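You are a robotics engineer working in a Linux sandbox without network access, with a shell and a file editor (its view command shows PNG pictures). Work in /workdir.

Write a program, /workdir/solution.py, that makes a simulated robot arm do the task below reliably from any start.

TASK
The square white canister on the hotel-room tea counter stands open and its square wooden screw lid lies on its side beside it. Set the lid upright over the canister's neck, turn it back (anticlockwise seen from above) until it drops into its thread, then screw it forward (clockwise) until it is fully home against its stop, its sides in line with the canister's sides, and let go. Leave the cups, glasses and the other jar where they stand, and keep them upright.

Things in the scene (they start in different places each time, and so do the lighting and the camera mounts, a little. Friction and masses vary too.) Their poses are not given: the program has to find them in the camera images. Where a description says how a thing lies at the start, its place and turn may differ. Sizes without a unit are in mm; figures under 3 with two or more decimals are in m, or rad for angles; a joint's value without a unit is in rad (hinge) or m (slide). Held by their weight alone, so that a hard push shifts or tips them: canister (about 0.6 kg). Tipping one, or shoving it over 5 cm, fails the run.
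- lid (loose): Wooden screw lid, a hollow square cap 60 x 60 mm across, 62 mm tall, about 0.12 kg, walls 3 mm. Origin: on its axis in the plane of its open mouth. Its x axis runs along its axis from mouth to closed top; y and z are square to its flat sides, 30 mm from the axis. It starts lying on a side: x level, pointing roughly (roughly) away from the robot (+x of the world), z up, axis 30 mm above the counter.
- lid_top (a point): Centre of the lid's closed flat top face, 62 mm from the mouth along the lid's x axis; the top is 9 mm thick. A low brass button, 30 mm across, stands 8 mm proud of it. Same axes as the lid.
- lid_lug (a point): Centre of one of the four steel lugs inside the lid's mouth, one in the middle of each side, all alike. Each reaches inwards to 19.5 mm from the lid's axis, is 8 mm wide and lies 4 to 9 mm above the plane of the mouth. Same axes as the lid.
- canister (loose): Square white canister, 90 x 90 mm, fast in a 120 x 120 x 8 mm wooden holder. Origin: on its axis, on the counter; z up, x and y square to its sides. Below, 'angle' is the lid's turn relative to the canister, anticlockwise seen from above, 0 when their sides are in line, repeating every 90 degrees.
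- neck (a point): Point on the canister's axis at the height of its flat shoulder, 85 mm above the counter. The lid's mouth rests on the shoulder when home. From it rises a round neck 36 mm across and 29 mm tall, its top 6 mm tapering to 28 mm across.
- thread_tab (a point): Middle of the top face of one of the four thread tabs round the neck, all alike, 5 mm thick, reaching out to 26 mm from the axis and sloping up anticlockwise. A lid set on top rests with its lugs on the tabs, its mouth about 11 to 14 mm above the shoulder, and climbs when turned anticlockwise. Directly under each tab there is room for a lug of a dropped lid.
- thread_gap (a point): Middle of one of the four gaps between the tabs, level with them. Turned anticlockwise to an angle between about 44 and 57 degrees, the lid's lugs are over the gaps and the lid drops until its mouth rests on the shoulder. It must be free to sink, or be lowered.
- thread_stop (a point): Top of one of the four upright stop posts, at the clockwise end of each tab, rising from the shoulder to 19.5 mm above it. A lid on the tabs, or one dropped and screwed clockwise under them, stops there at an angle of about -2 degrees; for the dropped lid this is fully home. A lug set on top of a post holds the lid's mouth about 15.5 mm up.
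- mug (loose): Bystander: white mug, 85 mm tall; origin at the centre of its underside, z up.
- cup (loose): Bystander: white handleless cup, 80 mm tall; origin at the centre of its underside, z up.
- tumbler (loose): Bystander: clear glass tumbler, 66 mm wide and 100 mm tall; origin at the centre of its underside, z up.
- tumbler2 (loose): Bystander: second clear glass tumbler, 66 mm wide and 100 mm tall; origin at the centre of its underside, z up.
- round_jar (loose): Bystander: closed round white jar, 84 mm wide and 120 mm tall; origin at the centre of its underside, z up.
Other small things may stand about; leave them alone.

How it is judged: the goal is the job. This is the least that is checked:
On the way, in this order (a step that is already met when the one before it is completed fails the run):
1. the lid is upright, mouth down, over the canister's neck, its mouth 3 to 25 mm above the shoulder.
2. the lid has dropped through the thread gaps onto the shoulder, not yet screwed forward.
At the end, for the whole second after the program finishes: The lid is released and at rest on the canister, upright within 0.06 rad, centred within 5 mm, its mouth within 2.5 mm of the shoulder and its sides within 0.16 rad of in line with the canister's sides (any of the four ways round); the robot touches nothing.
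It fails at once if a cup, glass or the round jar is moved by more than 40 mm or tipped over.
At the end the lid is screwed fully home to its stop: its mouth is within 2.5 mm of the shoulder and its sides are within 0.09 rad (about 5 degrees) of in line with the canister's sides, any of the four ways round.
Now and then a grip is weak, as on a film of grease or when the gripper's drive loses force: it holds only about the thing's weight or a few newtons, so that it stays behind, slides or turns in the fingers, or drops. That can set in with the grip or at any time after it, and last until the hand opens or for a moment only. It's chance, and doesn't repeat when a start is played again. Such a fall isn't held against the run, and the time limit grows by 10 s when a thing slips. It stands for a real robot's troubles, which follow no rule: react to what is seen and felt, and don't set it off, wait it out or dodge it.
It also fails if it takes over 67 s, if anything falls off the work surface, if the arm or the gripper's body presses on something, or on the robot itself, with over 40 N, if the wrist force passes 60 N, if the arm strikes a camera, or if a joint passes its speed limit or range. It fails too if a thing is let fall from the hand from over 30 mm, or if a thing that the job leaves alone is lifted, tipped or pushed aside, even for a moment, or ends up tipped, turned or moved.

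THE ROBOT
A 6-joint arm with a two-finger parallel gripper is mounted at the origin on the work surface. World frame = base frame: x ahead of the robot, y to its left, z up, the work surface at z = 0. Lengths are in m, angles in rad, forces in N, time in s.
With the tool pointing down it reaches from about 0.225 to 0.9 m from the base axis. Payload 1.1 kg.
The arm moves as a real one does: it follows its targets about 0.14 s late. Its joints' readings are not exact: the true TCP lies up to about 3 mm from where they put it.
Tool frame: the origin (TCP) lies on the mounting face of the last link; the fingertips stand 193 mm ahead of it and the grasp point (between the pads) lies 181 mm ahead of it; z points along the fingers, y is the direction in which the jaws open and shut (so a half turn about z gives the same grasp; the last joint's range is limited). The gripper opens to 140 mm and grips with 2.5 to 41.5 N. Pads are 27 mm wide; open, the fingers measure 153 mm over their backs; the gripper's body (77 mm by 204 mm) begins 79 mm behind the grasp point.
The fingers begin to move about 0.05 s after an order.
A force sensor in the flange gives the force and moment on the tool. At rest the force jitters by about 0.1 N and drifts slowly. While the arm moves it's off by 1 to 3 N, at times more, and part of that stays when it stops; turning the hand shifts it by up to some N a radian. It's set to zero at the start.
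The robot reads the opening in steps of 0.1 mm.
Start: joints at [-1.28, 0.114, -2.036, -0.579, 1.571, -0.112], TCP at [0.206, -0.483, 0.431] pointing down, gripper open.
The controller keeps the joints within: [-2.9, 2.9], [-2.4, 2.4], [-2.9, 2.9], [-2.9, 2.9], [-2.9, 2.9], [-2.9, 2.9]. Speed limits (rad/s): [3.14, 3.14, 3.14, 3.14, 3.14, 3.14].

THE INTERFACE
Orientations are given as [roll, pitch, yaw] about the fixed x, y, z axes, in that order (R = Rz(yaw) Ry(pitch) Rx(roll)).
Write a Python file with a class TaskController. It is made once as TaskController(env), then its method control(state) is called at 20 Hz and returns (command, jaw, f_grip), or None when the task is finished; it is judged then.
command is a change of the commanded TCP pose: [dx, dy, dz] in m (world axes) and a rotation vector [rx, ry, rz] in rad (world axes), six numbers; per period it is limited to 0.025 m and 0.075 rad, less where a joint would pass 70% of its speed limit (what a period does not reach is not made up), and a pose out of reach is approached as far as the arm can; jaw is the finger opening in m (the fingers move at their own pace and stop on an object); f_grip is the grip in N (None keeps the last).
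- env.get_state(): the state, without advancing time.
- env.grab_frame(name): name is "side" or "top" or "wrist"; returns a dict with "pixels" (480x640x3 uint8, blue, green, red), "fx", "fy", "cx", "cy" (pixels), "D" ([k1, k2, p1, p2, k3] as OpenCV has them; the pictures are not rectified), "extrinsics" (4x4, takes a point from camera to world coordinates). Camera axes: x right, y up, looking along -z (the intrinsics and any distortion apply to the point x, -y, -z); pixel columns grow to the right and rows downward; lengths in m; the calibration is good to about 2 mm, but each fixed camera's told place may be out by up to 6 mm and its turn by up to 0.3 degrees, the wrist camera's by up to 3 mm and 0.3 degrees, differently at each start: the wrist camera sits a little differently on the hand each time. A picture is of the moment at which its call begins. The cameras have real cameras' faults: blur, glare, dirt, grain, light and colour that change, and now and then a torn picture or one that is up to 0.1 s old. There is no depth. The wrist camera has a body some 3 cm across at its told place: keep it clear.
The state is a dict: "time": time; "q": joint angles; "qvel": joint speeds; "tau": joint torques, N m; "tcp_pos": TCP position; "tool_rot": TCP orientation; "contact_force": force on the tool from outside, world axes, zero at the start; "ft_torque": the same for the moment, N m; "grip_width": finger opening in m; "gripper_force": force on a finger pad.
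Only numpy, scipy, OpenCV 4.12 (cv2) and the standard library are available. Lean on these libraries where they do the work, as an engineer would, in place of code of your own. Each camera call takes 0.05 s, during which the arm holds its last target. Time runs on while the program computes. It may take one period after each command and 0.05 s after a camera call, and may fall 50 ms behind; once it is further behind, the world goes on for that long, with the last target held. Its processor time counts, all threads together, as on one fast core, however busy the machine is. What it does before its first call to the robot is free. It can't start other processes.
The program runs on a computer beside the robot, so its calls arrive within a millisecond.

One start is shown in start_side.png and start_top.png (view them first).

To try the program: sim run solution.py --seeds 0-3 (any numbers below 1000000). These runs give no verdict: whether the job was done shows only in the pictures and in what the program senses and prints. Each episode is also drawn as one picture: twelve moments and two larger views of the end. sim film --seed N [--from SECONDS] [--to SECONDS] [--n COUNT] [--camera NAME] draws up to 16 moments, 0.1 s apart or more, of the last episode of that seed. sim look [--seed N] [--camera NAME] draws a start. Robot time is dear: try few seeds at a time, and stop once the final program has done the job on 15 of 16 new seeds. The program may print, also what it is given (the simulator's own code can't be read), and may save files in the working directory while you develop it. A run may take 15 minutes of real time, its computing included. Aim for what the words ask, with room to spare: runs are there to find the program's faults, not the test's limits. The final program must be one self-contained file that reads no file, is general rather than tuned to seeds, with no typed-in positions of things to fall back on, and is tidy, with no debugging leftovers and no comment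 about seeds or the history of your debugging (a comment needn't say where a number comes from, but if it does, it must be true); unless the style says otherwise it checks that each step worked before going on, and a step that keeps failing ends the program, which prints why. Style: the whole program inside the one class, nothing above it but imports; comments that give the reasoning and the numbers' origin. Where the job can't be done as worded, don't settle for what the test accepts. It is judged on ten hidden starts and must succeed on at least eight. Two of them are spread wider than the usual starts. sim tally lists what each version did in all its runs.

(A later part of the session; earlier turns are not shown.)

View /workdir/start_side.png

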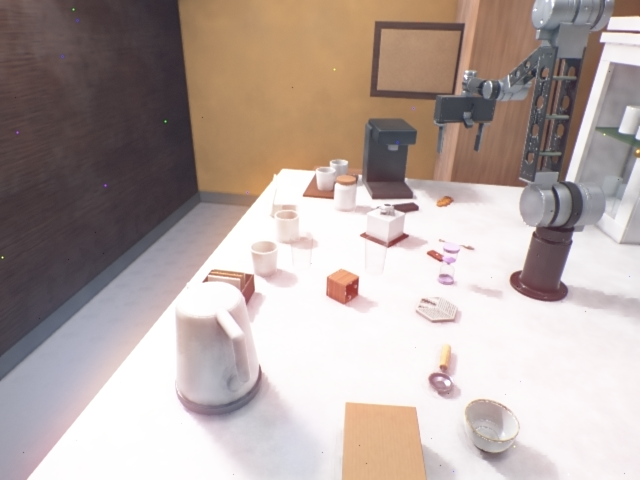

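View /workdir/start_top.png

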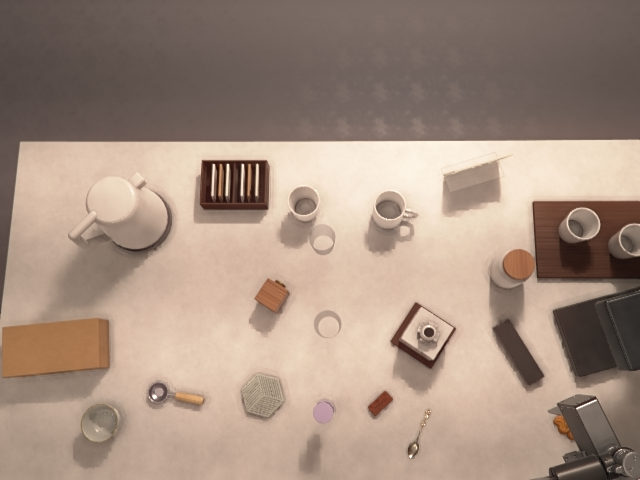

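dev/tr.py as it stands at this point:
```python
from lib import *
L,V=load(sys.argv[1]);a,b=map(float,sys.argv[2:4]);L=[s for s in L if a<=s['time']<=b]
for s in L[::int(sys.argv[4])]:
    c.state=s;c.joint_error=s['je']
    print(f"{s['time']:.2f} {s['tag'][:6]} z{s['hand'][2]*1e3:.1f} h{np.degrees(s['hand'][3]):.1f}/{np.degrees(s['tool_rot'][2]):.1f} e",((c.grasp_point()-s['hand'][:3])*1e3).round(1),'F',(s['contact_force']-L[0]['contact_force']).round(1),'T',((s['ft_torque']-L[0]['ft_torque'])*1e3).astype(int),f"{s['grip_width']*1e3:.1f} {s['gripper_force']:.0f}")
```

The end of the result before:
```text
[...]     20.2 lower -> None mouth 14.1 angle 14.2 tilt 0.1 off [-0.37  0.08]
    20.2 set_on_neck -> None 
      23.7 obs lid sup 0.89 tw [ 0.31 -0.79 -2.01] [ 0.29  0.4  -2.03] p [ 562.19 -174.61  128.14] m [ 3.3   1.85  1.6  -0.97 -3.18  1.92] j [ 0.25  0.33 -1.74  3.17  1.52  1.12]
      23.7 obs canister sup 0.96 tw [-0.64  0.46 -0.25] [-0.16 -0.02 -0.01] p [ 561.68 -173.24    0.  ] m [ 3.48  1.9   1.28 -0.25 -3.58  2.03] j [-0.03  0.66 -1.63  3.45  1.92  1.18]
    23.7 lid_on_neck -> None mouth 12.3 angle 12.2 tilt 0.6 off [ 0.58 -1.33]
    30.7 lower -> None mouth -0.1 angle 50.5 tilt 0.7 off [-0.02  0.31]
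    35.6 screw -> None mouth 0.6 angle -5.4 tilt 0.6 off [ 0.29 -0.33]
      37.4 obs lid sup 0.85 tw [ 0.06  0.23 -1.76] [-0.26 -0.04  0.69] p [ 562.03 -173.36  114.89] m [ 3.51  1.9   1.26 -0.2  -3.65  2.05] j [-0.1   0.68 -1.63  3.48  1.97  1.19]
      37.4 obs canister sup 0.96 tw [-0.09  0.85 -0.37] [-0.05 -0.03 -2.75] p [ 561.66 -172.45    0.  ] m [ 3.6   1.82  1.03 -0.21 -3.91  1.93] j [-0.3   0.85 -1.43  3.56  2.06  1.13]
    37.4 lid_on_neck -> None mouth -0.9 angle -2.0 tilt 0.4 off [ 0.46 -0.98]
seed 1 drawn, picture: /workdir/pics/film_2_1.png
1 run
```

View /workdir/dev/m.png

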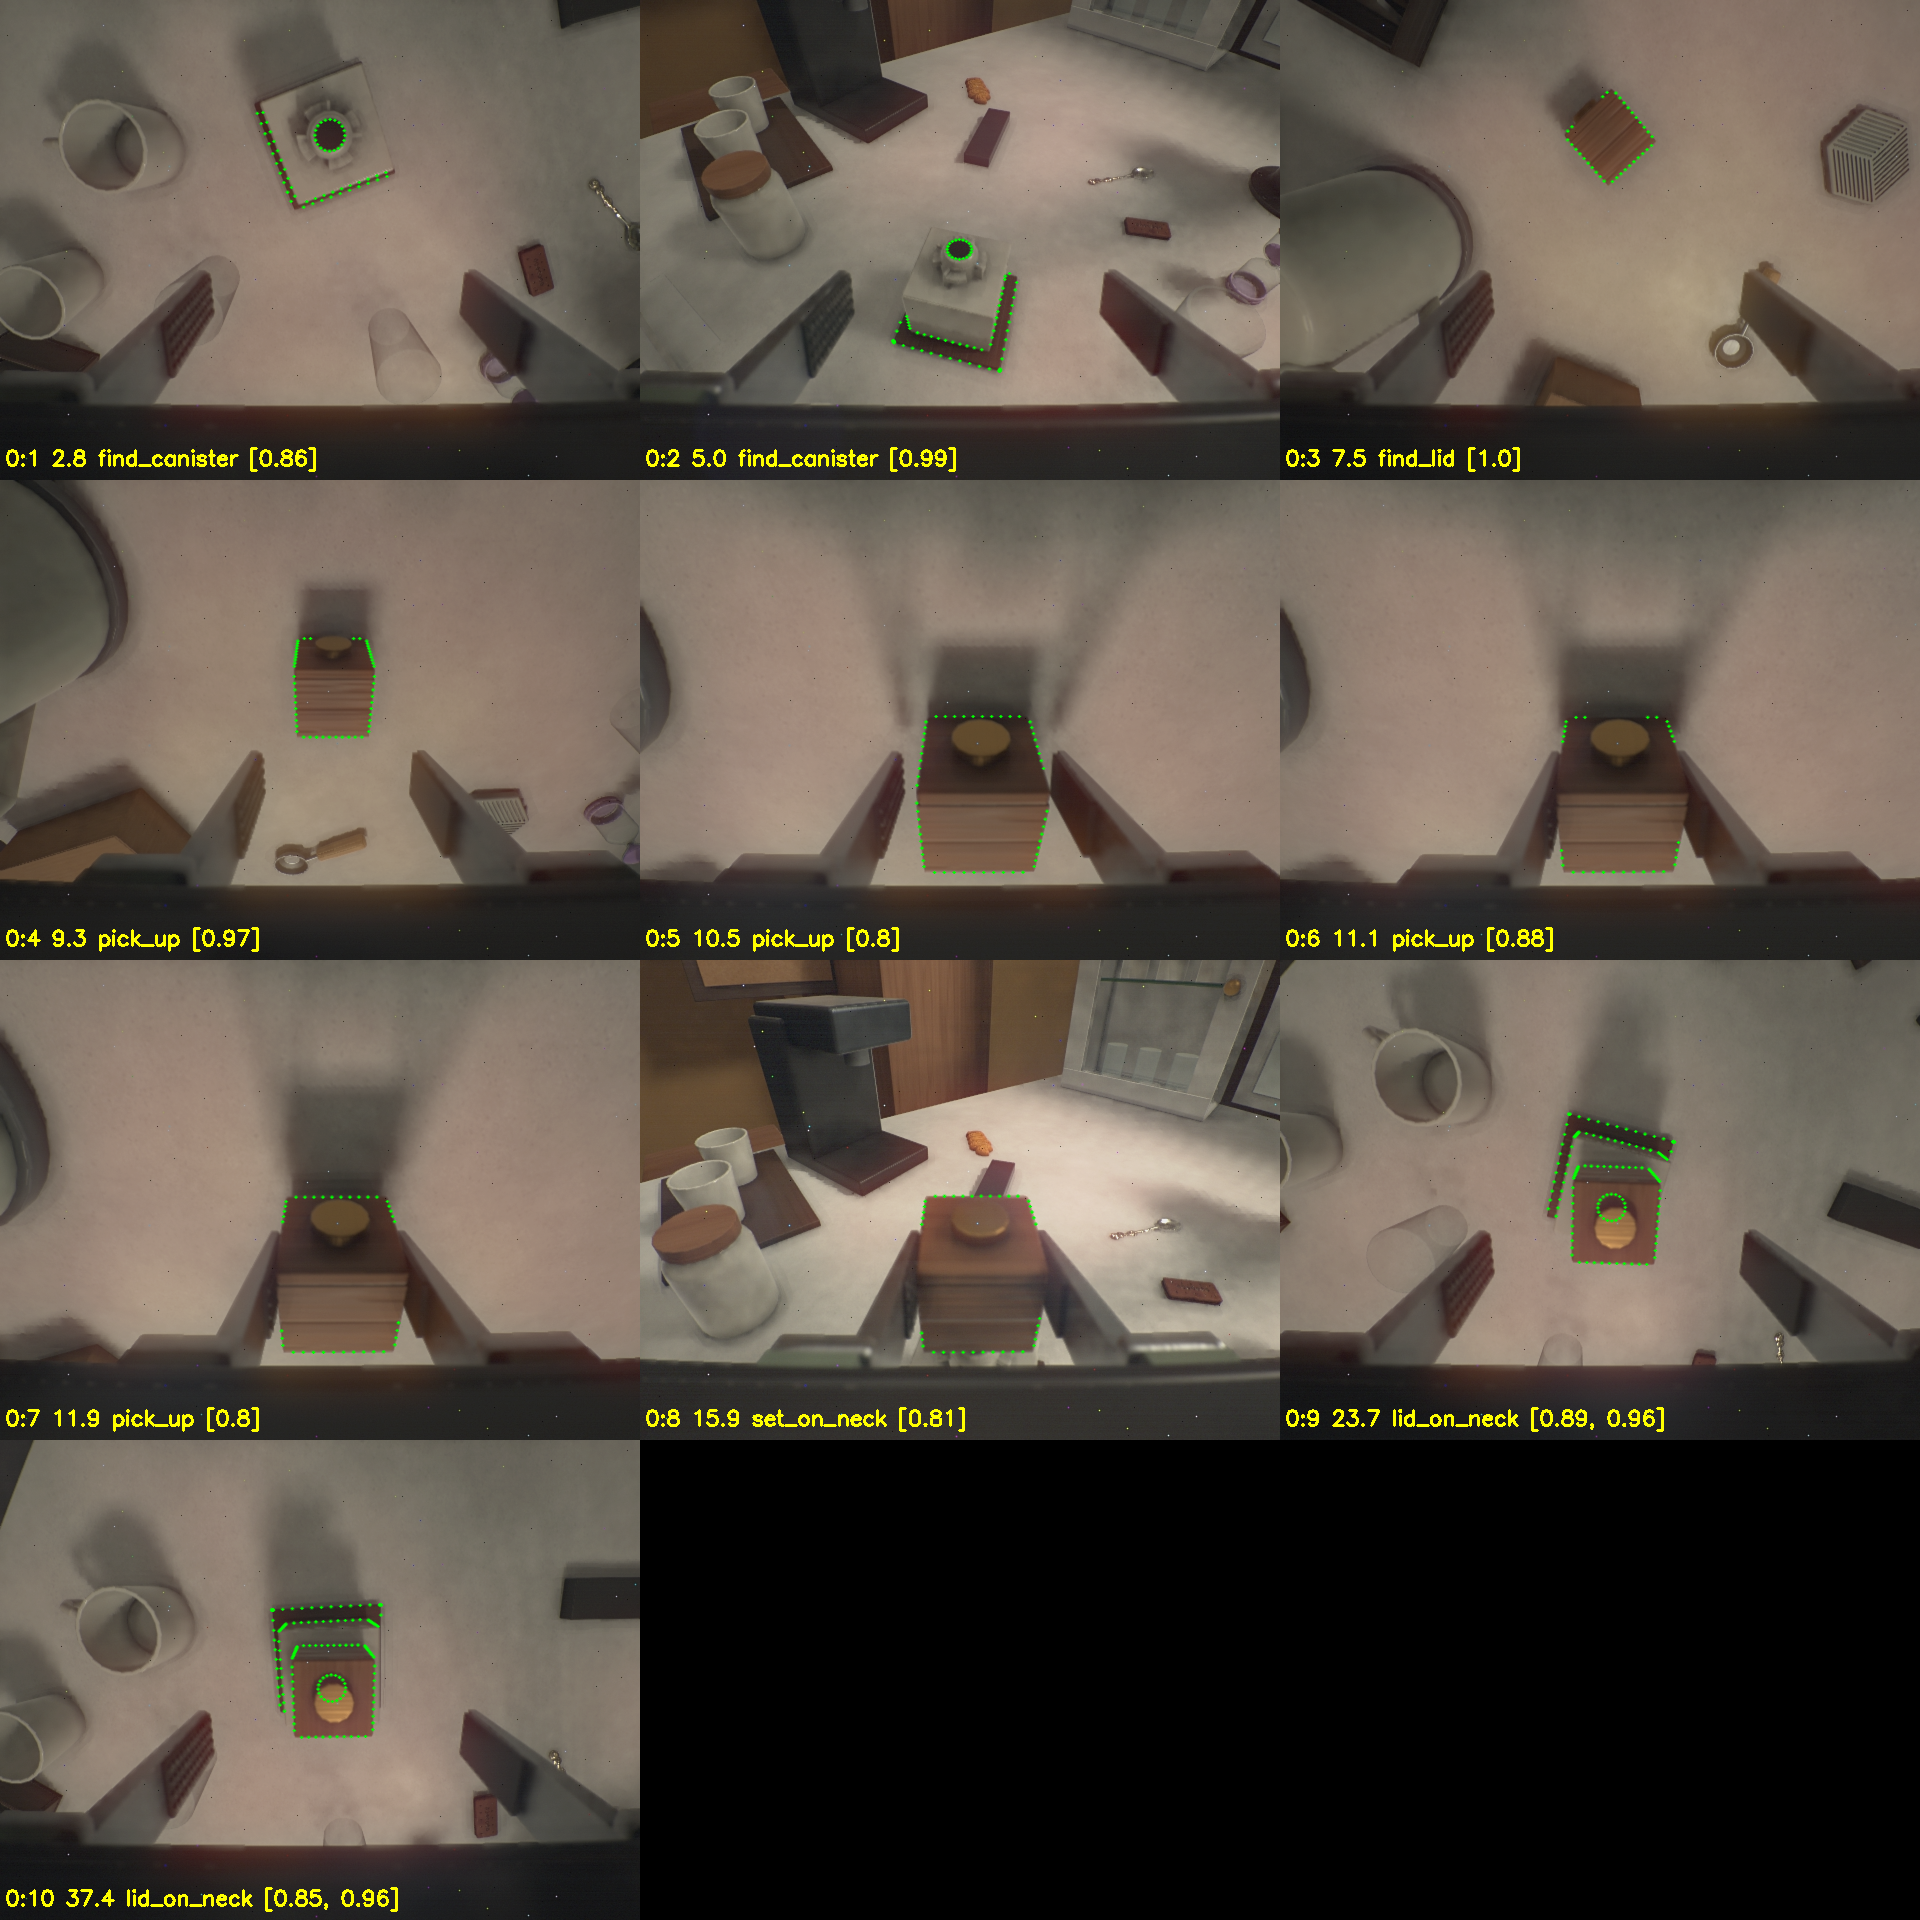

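```bash
cd /workdir; python3 dev/tr.py 0 10.4 12.8 3; echo; python3 dev/tr.py 0 17.2 20.6 2; echo; python3 dev/tr.py 0 25.1 35.6 3
```

View /workdir/pics/film_2_1.png

```text
10.51 pick_u z36.0 h-17.4/-17.3 e [ 0.6 -0.1  1.2] F [0. 0. 0.] T [0 0 0] 82.0 0
10.66 pick_u z36.0 h-17.4/-17.3 e [ 0.6 -0.2  1.1] F [-0.5  1.5  0.8] T [189  43 -78] 59.9 35
10.81 pick_u z36.0 h-17.4/-17.3 e [ 0.7 -0.2  1.1] F [-1.  -0.5  2.5] T [-122  342   24] 59.9 35
10.96 pick_u z37.1 h-17.4/-17.3 e [ 0.7 -0.2  0. ] F [-0.7 -0.5  4.5] T [-192  495   55] 59.9 35
11.26 pick_u z51.4 h-17.4/-17.3 e [  0.5  -0.2 -14.3] F [ 0.6  0.4 -1.5] T [ -22 -134   -7] 59.9 35
11.41 pick_u z56.0 h-17.4/-17.4 e [ -1.8  -0.8 -10.8] F [-0.5  0.1 -3.4] T [-30 -48  -7] 59.9 35
11.56 pick_u z56.0 h-17.4/-17.3 e [ 0.4  0.1 -0.3] F [-0.7  0.1 -1.4] T [ -5 -59 -16] 59.9 35
11.71 pick_u z56.0 h-17.4/-17.3 e [-0.  -0.   0.2] F [-0.7 -0.2 -2.4] T [-22 -62 -15] 59.9 35
12.01 pick_u z61.1 h-17.4/-17.3 e [ 0.  -0.  -4.8] F [-0.5 -0.5 -2.2] T [-17 -70 -14] 59.9 35
12.16 pick_u z91.1 h-17.4/-17.3 e [ -0.8  -0.3 -31.7] F [-0.2  0.2 -3.7] T [ -29 -104   -9] 59.9 35
12.31 pick_u z144.6 h-17.4/-17.4 e [ -1.2  -0.5 -61.7] F [ 0.1 -0.  -3.7] T [ -28 -110  -14] 59.9 35
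12.46 pick_u z186.5 h-17.4/-17.3 e [  0.1   0.  -54.8] F [-0.7  0.8 -0.8] T [-22 -75  -2] 59.9 35
12.61 pick_u z199.4 h-17.4/-17.2 e [  1.7   0.6 -20.6] F [-0.8  0.6 -0.1] T [-10 -20 -10] 59.9 35
12.76 set_on z200.0 h-17.5/-17.2 e [ 1.4  0.6 -1.2] F [-1.8 -0.1  0.1] T [-12 -20 -18] 59.9 35

17.21 lower z155.1 h-127.2/-127.9 e [ 0.2 -0.1  3.2] F [0. 0. 0.] T [0 0 0] 59.9 35
17.31 lower z154.1 h-127.2/-127.8 e [ 0.  -0.1  2.9] F [ 0.7 -0.9 -0.3] T [13 -2  5] 59.9 35
17.41 lower z153.1 h-127.2/-127.8 e [-0.  -0.1  2.7] F [ 0.4 -1.1 -0.3] T [ 8 -6 11] 59.9 35
17.51 lower z152.1 h-127.2/-127.8 e [-0.1 -0.   2.7] F [ 0.8 -1.  -0.4] T [11  3 10] 59.9 35
17.61 lower z151.1 h-127.2/-127.8 e [-0.1 -0.   2.6] F [ 0.1 -0.6  0.2] T [ 9 -6 10] 59.9 35
17.71 lower z150.1 h-127.2/-127.8 e [-0.1 -0.   2.6] F [ 0.6 -0.3 -0.4] T [ 8 -7  0] 59.9 35
17.81 lower z149.1 h-127.2/-127.8 e [-0.1 -0.   2.6] F [ 0.5 -0.4  0.5] T [-1 -5 -1] 59.9 35
17.91 lower z148.1 h-127.2/-127.8 e [-0.1 -0.   2.6] F [ 0.8 -0.4  0.3] T [3 5 1] 59.9 35
18.01 lower z147.1 h-127.2/-127.8 e [-0.1 -0.   2.6] F [ 0.2 -0.5  0.1] T [ 4 -7  2] 59.9 35
18.11 lower z146.1 h-127.2/-127.8 e [-0.1 -0.   2.6] F [ 0.8 -0.6  0.3] T [ 7 -7  6] 59.9 35
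18.21 lower z145.1 h-127.2/-127.8 e [-0.1 -0.   2.6] F [ 0.5 -1.1  0.3] T [16  6 17] 59.9 35
18.31 lower z144.1 h-127.2/-127.7 e [-0.1 -0.   2.6] F [ 0.8 -1.5  0.2] T [17  0 19] 59.9 35
18.41 lower z143.1 h-127.2/-127.8 e [-0.1 -0.   2.6] F [ 0.7 -1.5  0.6] T [ 7 -1 18] 59.9 35
18.51 lower z142.1 h-127.2/-127.7 e [-0.1 -0.   2.6] F [-0.1 -1.2  0.4] T [ 9 -7  8] 59.9 35
18.61 lower z141.1 h-127.2/-127.8 e [-0.1 -0.   2.6] F [ 0.5 -0.8  0.1] T [11 -2 10] 59.9 35
18.71 lower z140.1 h-127.2/-127.7 e [-0.1 -0.1  2.7] F [ 0.1 -1.2  3.9] T [-528  499 -107] 59.9 35
18.81 lower z140.1 h-127.2/-127.8 e [ 0.1 -0.1  2.7] F [-1.  -0.5  7.7] T [-1102  1146  -385] 59.9 35
18.91 lower z140.1 h-127.2/-127.9 e [ 0.2 -0.1  2.6] F [-1.8 -0.3  9.4] T [-1314  1428  -554] 59.9 35
19.01 lower z140.1 h-127.2/-127.9 e [ 0.2 -0.1  2.6] F [-2.2 -0.3  9.9] T [-1346  1481  -603] 59.9 35
19.11 lower z140.5 h-127.2/-127.9 e [ 0.2 -0.1  2.2] F [-2.5 -0.4  9.8] T [-1354  1496  -610] 59.9 35
19.21 lower z140.9 h-127.2/-127.9 e [ 0.2 -0.1  1.8] F [-2.3 -0.2  9.6] T [-1353  1488  -608] 59.9 35
19.31 lower z141.3 h-127.2/-127.9 e [ 0.2 -0.1  1.4] F [-2.  -0.4  9.9] T [-1346  1497  -613] 59.9 35
19.41 lower z141.7 h-127.2/-127.9 e [ 0.2 -0.1  1. ] F [-2.2 -0.1  9.8] T [-1351  1496  -605] 59.9 35
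19.51 lower z142.1 h-127.2/-127.9 e [ 0.2 -0.1  0.6] F [-1.9 -0.3  9.6] T [-1326  1447  -574] 59.9 35
19.61 lower z142.5 h-127.2/-127.9 e [ 0.2 -0.1  0.3] F [-1.3 -0.7  7.7] T [-1086  1115  -388] 59.9 35
19.71 lower z142.9 h-127.2/-127.9 e [ 0.2 -0.1 -0.1] F [-0.5 -1.1  6. ] T [-866  836 -233] 59.9 35
19.81 lower z143.3 h-127.2/-127.8 e [ 0.1 -0.1 -0.5] F [ 0.7 -1.7  4. ] T [-579  465  -21] 59.9 35
19.91 lower z143.5 h-127.2/-127.7 e [-0.1 -0.1 -0.6] F [ 1.1 -1.8  1.4] T [-241  160   66] 59.9 35
20.01 lower z143.5 h-127.2/-127.6 e [-0.4  0.  -0.5] F [ 0.7 -1.4  0. ] T [-11  15  27] 59.9 35
20.11 lower z143.5 h-127.2/-127.6 e [-0.5  0.1 -0.3] F [ 0.6 -1.4 -0.3] T [ 21 -12  11] 59.9 35
20.21  z143.5 h-127.2/-127.6 e [-0.6  0.1  0. ] F [ 0.5 -1.4 -0.2] T [13 -8 17] 59.9 35
20.31  z143.5 h-127.2/-127.6 e [-0.5  0.   0.3] F [ 0.4 -1.4  0.6] T [-170  137   15] 64.5 0
20.41  z143.5 h-127.2/-127.7 e [-0.4  0.   0.6] F [ 0.6 -1.1  0.6] T [-167  132    9] 79.0 0
20.51  z144.5 h-127.2/-127.7 e [-0.2 -0.  -0.3] F [ 0.9 -1.2  0.6] T [-168  138   11] 81.6 0

25.11 screw z131.9 h-39.3/-39.2 e [ 0.3 -0.2  0.7] F [0. 0. 0.] T [0 0 0] 59.9 35
25.26 screw z131.9 h-39.3/-39.2 e [ 0.3 -0.2  0.7] F [-0.1 -0.   0.4] T [ 6 31  9] 59.9 35
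25.41 screw z131.9 h-39.2/-39.2 e [ 0.3 -0.2  0.7] F [-0.3  0.1  0.4] T [12 44  0] 59.9 35
25.56 screw z132.0 h-37.8/-39.1 e [ 0.3 -0.3  0.6] F [ 0.1 -0.1  0.6] T [-15  -8  -8] 59.9 35
25.71 screw z132.2 h-34.4/-37.9 e [ 0.3 -0.4  0.5] F [0.9 0.1 1.5] T [-17 -24  -7] 59.9 35
25.86 screw z132.4 h-30.3/-35.1 e [ 0.4 -0.5  0.4] F [-0.2  0.9  3.6] T [ 22  12 -22] 59.9 35
26.01 screw z132.6 h-26.2/-31.2 e [ 0.6 -0.7  0.3] F [ 0.2 -0.2  5.3] T [-110  -54  -19] 59.9 35
26.16 screw z132.8 h-22.1/-27.2 e [ 0.6 -0.9  0.2] F [-0.6  0.1  3.2] T [-79 -98  -4] 59.9 35
26.31 screw z133.0 h-18.0/-23.0 e [ 0.5 -0.9  0. ] F [1.5 0.7 1.9] T [  37 -172    7] 59.9 35
26.46 screw z133.2 h-13.8/-18.9 e [ 0.5 -1.  -0.2] F [0.3 1.6 1.7] T [  36 -165   12] 59.9 35
26.61 screw z133.5 h-9.7/-14.8 e [ 0.3 -1.1 -0.4] F [0.3 1.6 0.6] T [ -52 -123   25] 59.9 35
26.76 screw z133.7 h-5.6/-10.7 e [ 0.1 -1.1 -0.6] F [-0.1  0.9  0.6] T [-79 -95  16] 59.9 35
26.91 screw z133.8 h-2.3/-6.6 e [-0.2 -1.  -1. ] F [-0.2  1.6 -0.9] T [-40 -55  28] 59.9 35
27.06 screw z133.9 h-1.1/-3.3 e [-0.6 -0.9 -1.4] F [ 0.1  2.8 -1.5] T [-16 -54  39] 59.9 35
27.21 screw z133.9 h-1.0/-1.5 e [-0.6 -0.7 -1. ] F [ 0.3  1.6 -2.2] T [-12 -48  32] 59.9 35
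27.36 screw z133.9 h-1.0/-1.0 e [-0.4 -0.2 -0.3] F [-0.1  2.  -2.3] T [-10 -39  40] 59.9 35
27.51 lower z133.4 h-1.0/-0.9 e [-0.3  0.1  0.4] F [ 0.1  2.  -2.3] T [ -6 -36  43] 59.9 35
27.66 lower z131.9 h-1.0/-0.9 e [-0.2  0.2  2. ] F [-0.3  1.9 -2.6] T [ -5 -42  35] 59.9 35
27.81 lower z130.4 h-1.0/-0.9 e [0.3 0.  3.1] F [-0.5  2.4 -1.7] T [ -6 -54  45] 59.9 35
27.96 lower z128.9 h-1.0/-0.9 e [ 0.8 -0.2  3.1] F [ 0.   2.7 -1.6] T [-14 -53  51] 59.9 35
28.11 lower z127.4 h-1.0/-0.9 e [ 0.6 -0.1  2.7] F [ 0.6  2.4 -1.6] T [-10 -53  38] 59.9 35
28.26 lower z125.9 h-1.0/-0.9 e [ 0.4 -0.   2.5] F [ 0.2  2.  -1.9] T [ -9 -50  43] 59.9 35
28.41 lower z124.4 h-1.0/-0.9 e [0.3 0.  2.4] F [ 0.6  1.6 -2.1] T [-14 -46  38] 59.9 35
28.56 lower z122.9 h-1.0/-0.9 e [0.3 0.  2.4] F [ 0.3  1.6 -1.8] T [-12 -44  43] 59.9 35
28.71 lower z121.4 h-1.0/-0.9 e [0.3 0.  2.3] F [-0.1  2.1 -2.2] T [-10 -52  39] 59.9 35
28.86 lower z119.9 h-1.0/-0.9 e [0.3 0.  2.3] F [ 0.1  2.3 -1.7] T [ -8 -44  45] 59.9 35
29.01 lower z118.4 h-1.0/-0.9 e [0.3 0.  2.3] F [ 0.6  2.9 -1.7] T [ -5 -48  54] 59.9 35
29.16 lower z116.9 h-1.0/-0.9 e [ 0.6 -0.   2.7] F [-0.   3.3  0.7] T [64 -3 62] 59.9 35
29.31 lower z116.9 h-1.0/-0.9 e [ 1.5 -0.3  2.6] F [-1.7  2.9  7. ] T [328 257  76] 59.9 35
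29.46 lower z116.9 h-1.0/-0.9 e [ 1.7 -0.4  2.6] F [-1.7  3.2  7.3] T [374 355  76] 59.9 35
29.61 lower z117.5 h-1.0/-0.9 e [ 1.7 -0.4  2. ] F [-1.9  3.2  7.3] T [381 362  79] 59.9 35
29.76 lower z118.1 h-1.0/-0.9 e [ 1.7 -0.4  1.4] F [-1.9  3.1  6.8] T [382 358  79] 59.9 35
29.91 lower z118.7 h-1.0/-0.9 e [ 1.7 -0.4  0.8] F [0.4 2.6 4.7] T [169 -93  34] 59.9 35
30.06 lower z119.3 h-1.0/-0.9 e [ 1.3 -0.2  0.2] F [0.7 1.9 3.9] T [  25 -295   18] 59.9 35
30.21 lower z119.9 h-1.0/-0.9 e [ 0.6  0.  -0.3] F [0.5 2.6 1.4] T [ -49 -318   44] 59.9 35
30.36 lower z120.5 h-1.0/-0.9 e [ 0.   0.2 -0.8] F [ 0.4  2.8 -0.1] T [ -58 -171   48] 59.9 35
30.51 lower z120.5 h-1.0/-0.9 e [-0.4  0.3 -0.7] F [ 0.5  3.  -2.2] T [  4 -45  58] 59.9 35
30.66 lower z120.5 h-1.0/-0.9 e [-0.4  0.3 -0.4] F [ 0.3  3.  -2.2] T [ -1 -52  57] 59.9 35
30.81 screw z120.5 h-1.3/-0.9 e [-0.4  0.3 -0.1] F [ 0.2  2.9 -1.8] T [ -8 -47  60] 59.9 35
30.96 screw z120.5 h-3.4/-1.2 e [-0.3  0.3 -0. ] F [ 0.6  2.8 -2.3] T [ -3 -55  54] 59.9 35
31.11 screw z120.5 h-7.2/-3.0 e [-0.3  0.3  0. ] F [ 0.3  2.5 -2.6] T [-10 -47  46] 59.9 35
31.26 screw z120.5 h-11.3/-6.3 e [-0.3  0.3  0. ] F [ 0.   1.9 -1.5] T [-14 -54  34] 59.9 35
31.41 screw z120.5 h-15.4/-10.3 e [-0.3  0.3  0. ] F [ 0.2  1.2 -1.1] T [-19 -61  34] 59.9 35
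31.56 screw z120.5 h-19.5/-14.4 e [-0.3  0.2  0. ] F [ 0.2  1.5 -1.2] T [-26 -51  22] 59.9 35
31.71 screw z120.5 h-23.7/-18.5 e [-0.3  0.2  0. ] F [-0.1  1.2 -2.5] T [ -32 -164   30] 59.9 35
31.86 screw z120.5 h-27.8/-22.6 e [-0.3  0.2  0.1] F [-0.3  0.4 -1.5] T [ -52 -167   21] 59.9 35
32.01 screw z120.5 h-31.9/-26.7 e [-0.3  0.2  0.1] F [-0.   0.4 -2. ] T [ -39 -108   26] 59.9 35
32.16 screw z120.5 h-36.0/-30.9 e [-0.3  0.1  0.1] F [-0.3  0.3 -2.3] T [-23 -45  11] 59.9 35
32.31 screw z120.5 h-40.1/-35.0 e [-0.3  0.1  0.1] F [ 0.3 -0.  -1.5] T [-105 -203   11] 59.9 35
32.46 screw z120.5 h-43.4/-39.1 e [-0.3  0.   0.1] F [-0.2  0.2 -1.3] T [-100 -157    1] 59.9 35
32.61 screw z120.5 h-44.8/-42.5 e [-0.3  0.   0.1] F [-0.4 -0.9 -2.1] T [-58 -82 -11] 59.9 35
32.76 screw z120.5 h-44.9/-44.3 e [-0.3  0.   0.1] F [-1.1 -0.4 -1.2] T [-42 -40 -11] 59.9 35
32.91 screw z120.5 h-44.9/-44.7 e [-0.3  0.   0.1] F [-0.5 -0.3 -1.7] T [-35 -39  -7] 59.9 35
33.06 screw z120.5 h-44.9/-44.8 e [ 0.  -0.1  0.4] F [-0.8 -0.7 -1.6] T [-38 -43  -8] 59.9 35
33.21 screw z120.5 h-45.0/-44.8 e [ 0.1 -0.1  0.4] F [-0.8 -0.4 -1.7] T [-34 -41  -8] 59.9 35
33.36 screw z120.5 h-45.5/-44.9 e [ 0.1 -0.1  0.4] F [-1.  -0.4 -1.6] T [-37 -42  -4] 59.9 35
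33.51 screw z120.5 h-46.4/-45.3 e [ 0.1 -0.2  0.5] F [-1.1 -0.5 -1.8] T [-36 -39 -14] 59.9 35
33.66 screw z120.5 h-47.4/-46.2 e [ 0.1 -0.2  0.5] F [-0.8 -0.3 -2. ] T [-34 -34 -15] 59.9 35
33.81 screw z120.5 h-48.5/-47.2 e [ 0.1 -0.2  0.5] F [-0.5 -0.3 -2.4] T [-31 -41  -4] 59.9 35
33.96 screw z120.5 h-49.5/-48.2 e [ 0.1 -0.2  0.5] F [-0.5 -1.  -2.3] T [-32 -37 -10] 59.9 35
34.11 screw z120.5 h-50.5/-49.2 e [ 0.1 -0.2  0.5] F [-0.8 -0.7 -2.5] T [-41 -43  -4] 59.9 35
34.26 screw z120.5 h-51.6/-50.2 e [ 0.1 -0.2  0.5] F [-0.7 -1.  -1.9] T [-54 -50  -3] 59.9 35
34.41 screw z120.5 h-52.6/-51.3 e [ 0.1 -0.2  0.5] F [-1.5 -0.9 -2.6] T [-75 -53 -11] 59.9 35
34.56 screw z120.5 h-53.6/-52.3 e [ 0.1 -0.2  0.5] F [-0.7 -1.2 -2.6] T [-114  -64   -5] 59.9 35
34.71 screw z120.5 h-54.7/-53.3 e [ 0.  -0.3  0.5] F [-1.  -2.2 -3.6] T [-179 -112    7] 59.9 35
34.86 screw z120.5 h-55.7/-54.4 e [ 0.  -0.2  0.5] F [-0.4 -1.6 -3.9] T [-109  -71   36] 59.9 35
35.01 screw z120.5 h-56.5/-55.4 e [ 0.1 -0.   0.5] F [-1.2 -1.8 -3.3] T [-65 -57  16] 59.9 35
35.16 screw z120.5 h-56.9/-56.2 e [ 0.1 -0.   0.5] F [-1.  -1.2 -3.3] T [-55 -66  21] 59.9 35
35.31 screw z120.5 h-56.9/-56.7 e [ 0.1 -0.   0.5] F [-1.  -0.9 -3.4] T [-69 -57  17] 59.9 35
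35.46 screw z120.5 h-56.9/-56.8 e [ 0.1 -0.   0.5] F [-1.  -1.  -3.3] T [-68 -53  20] 59.9 35
```

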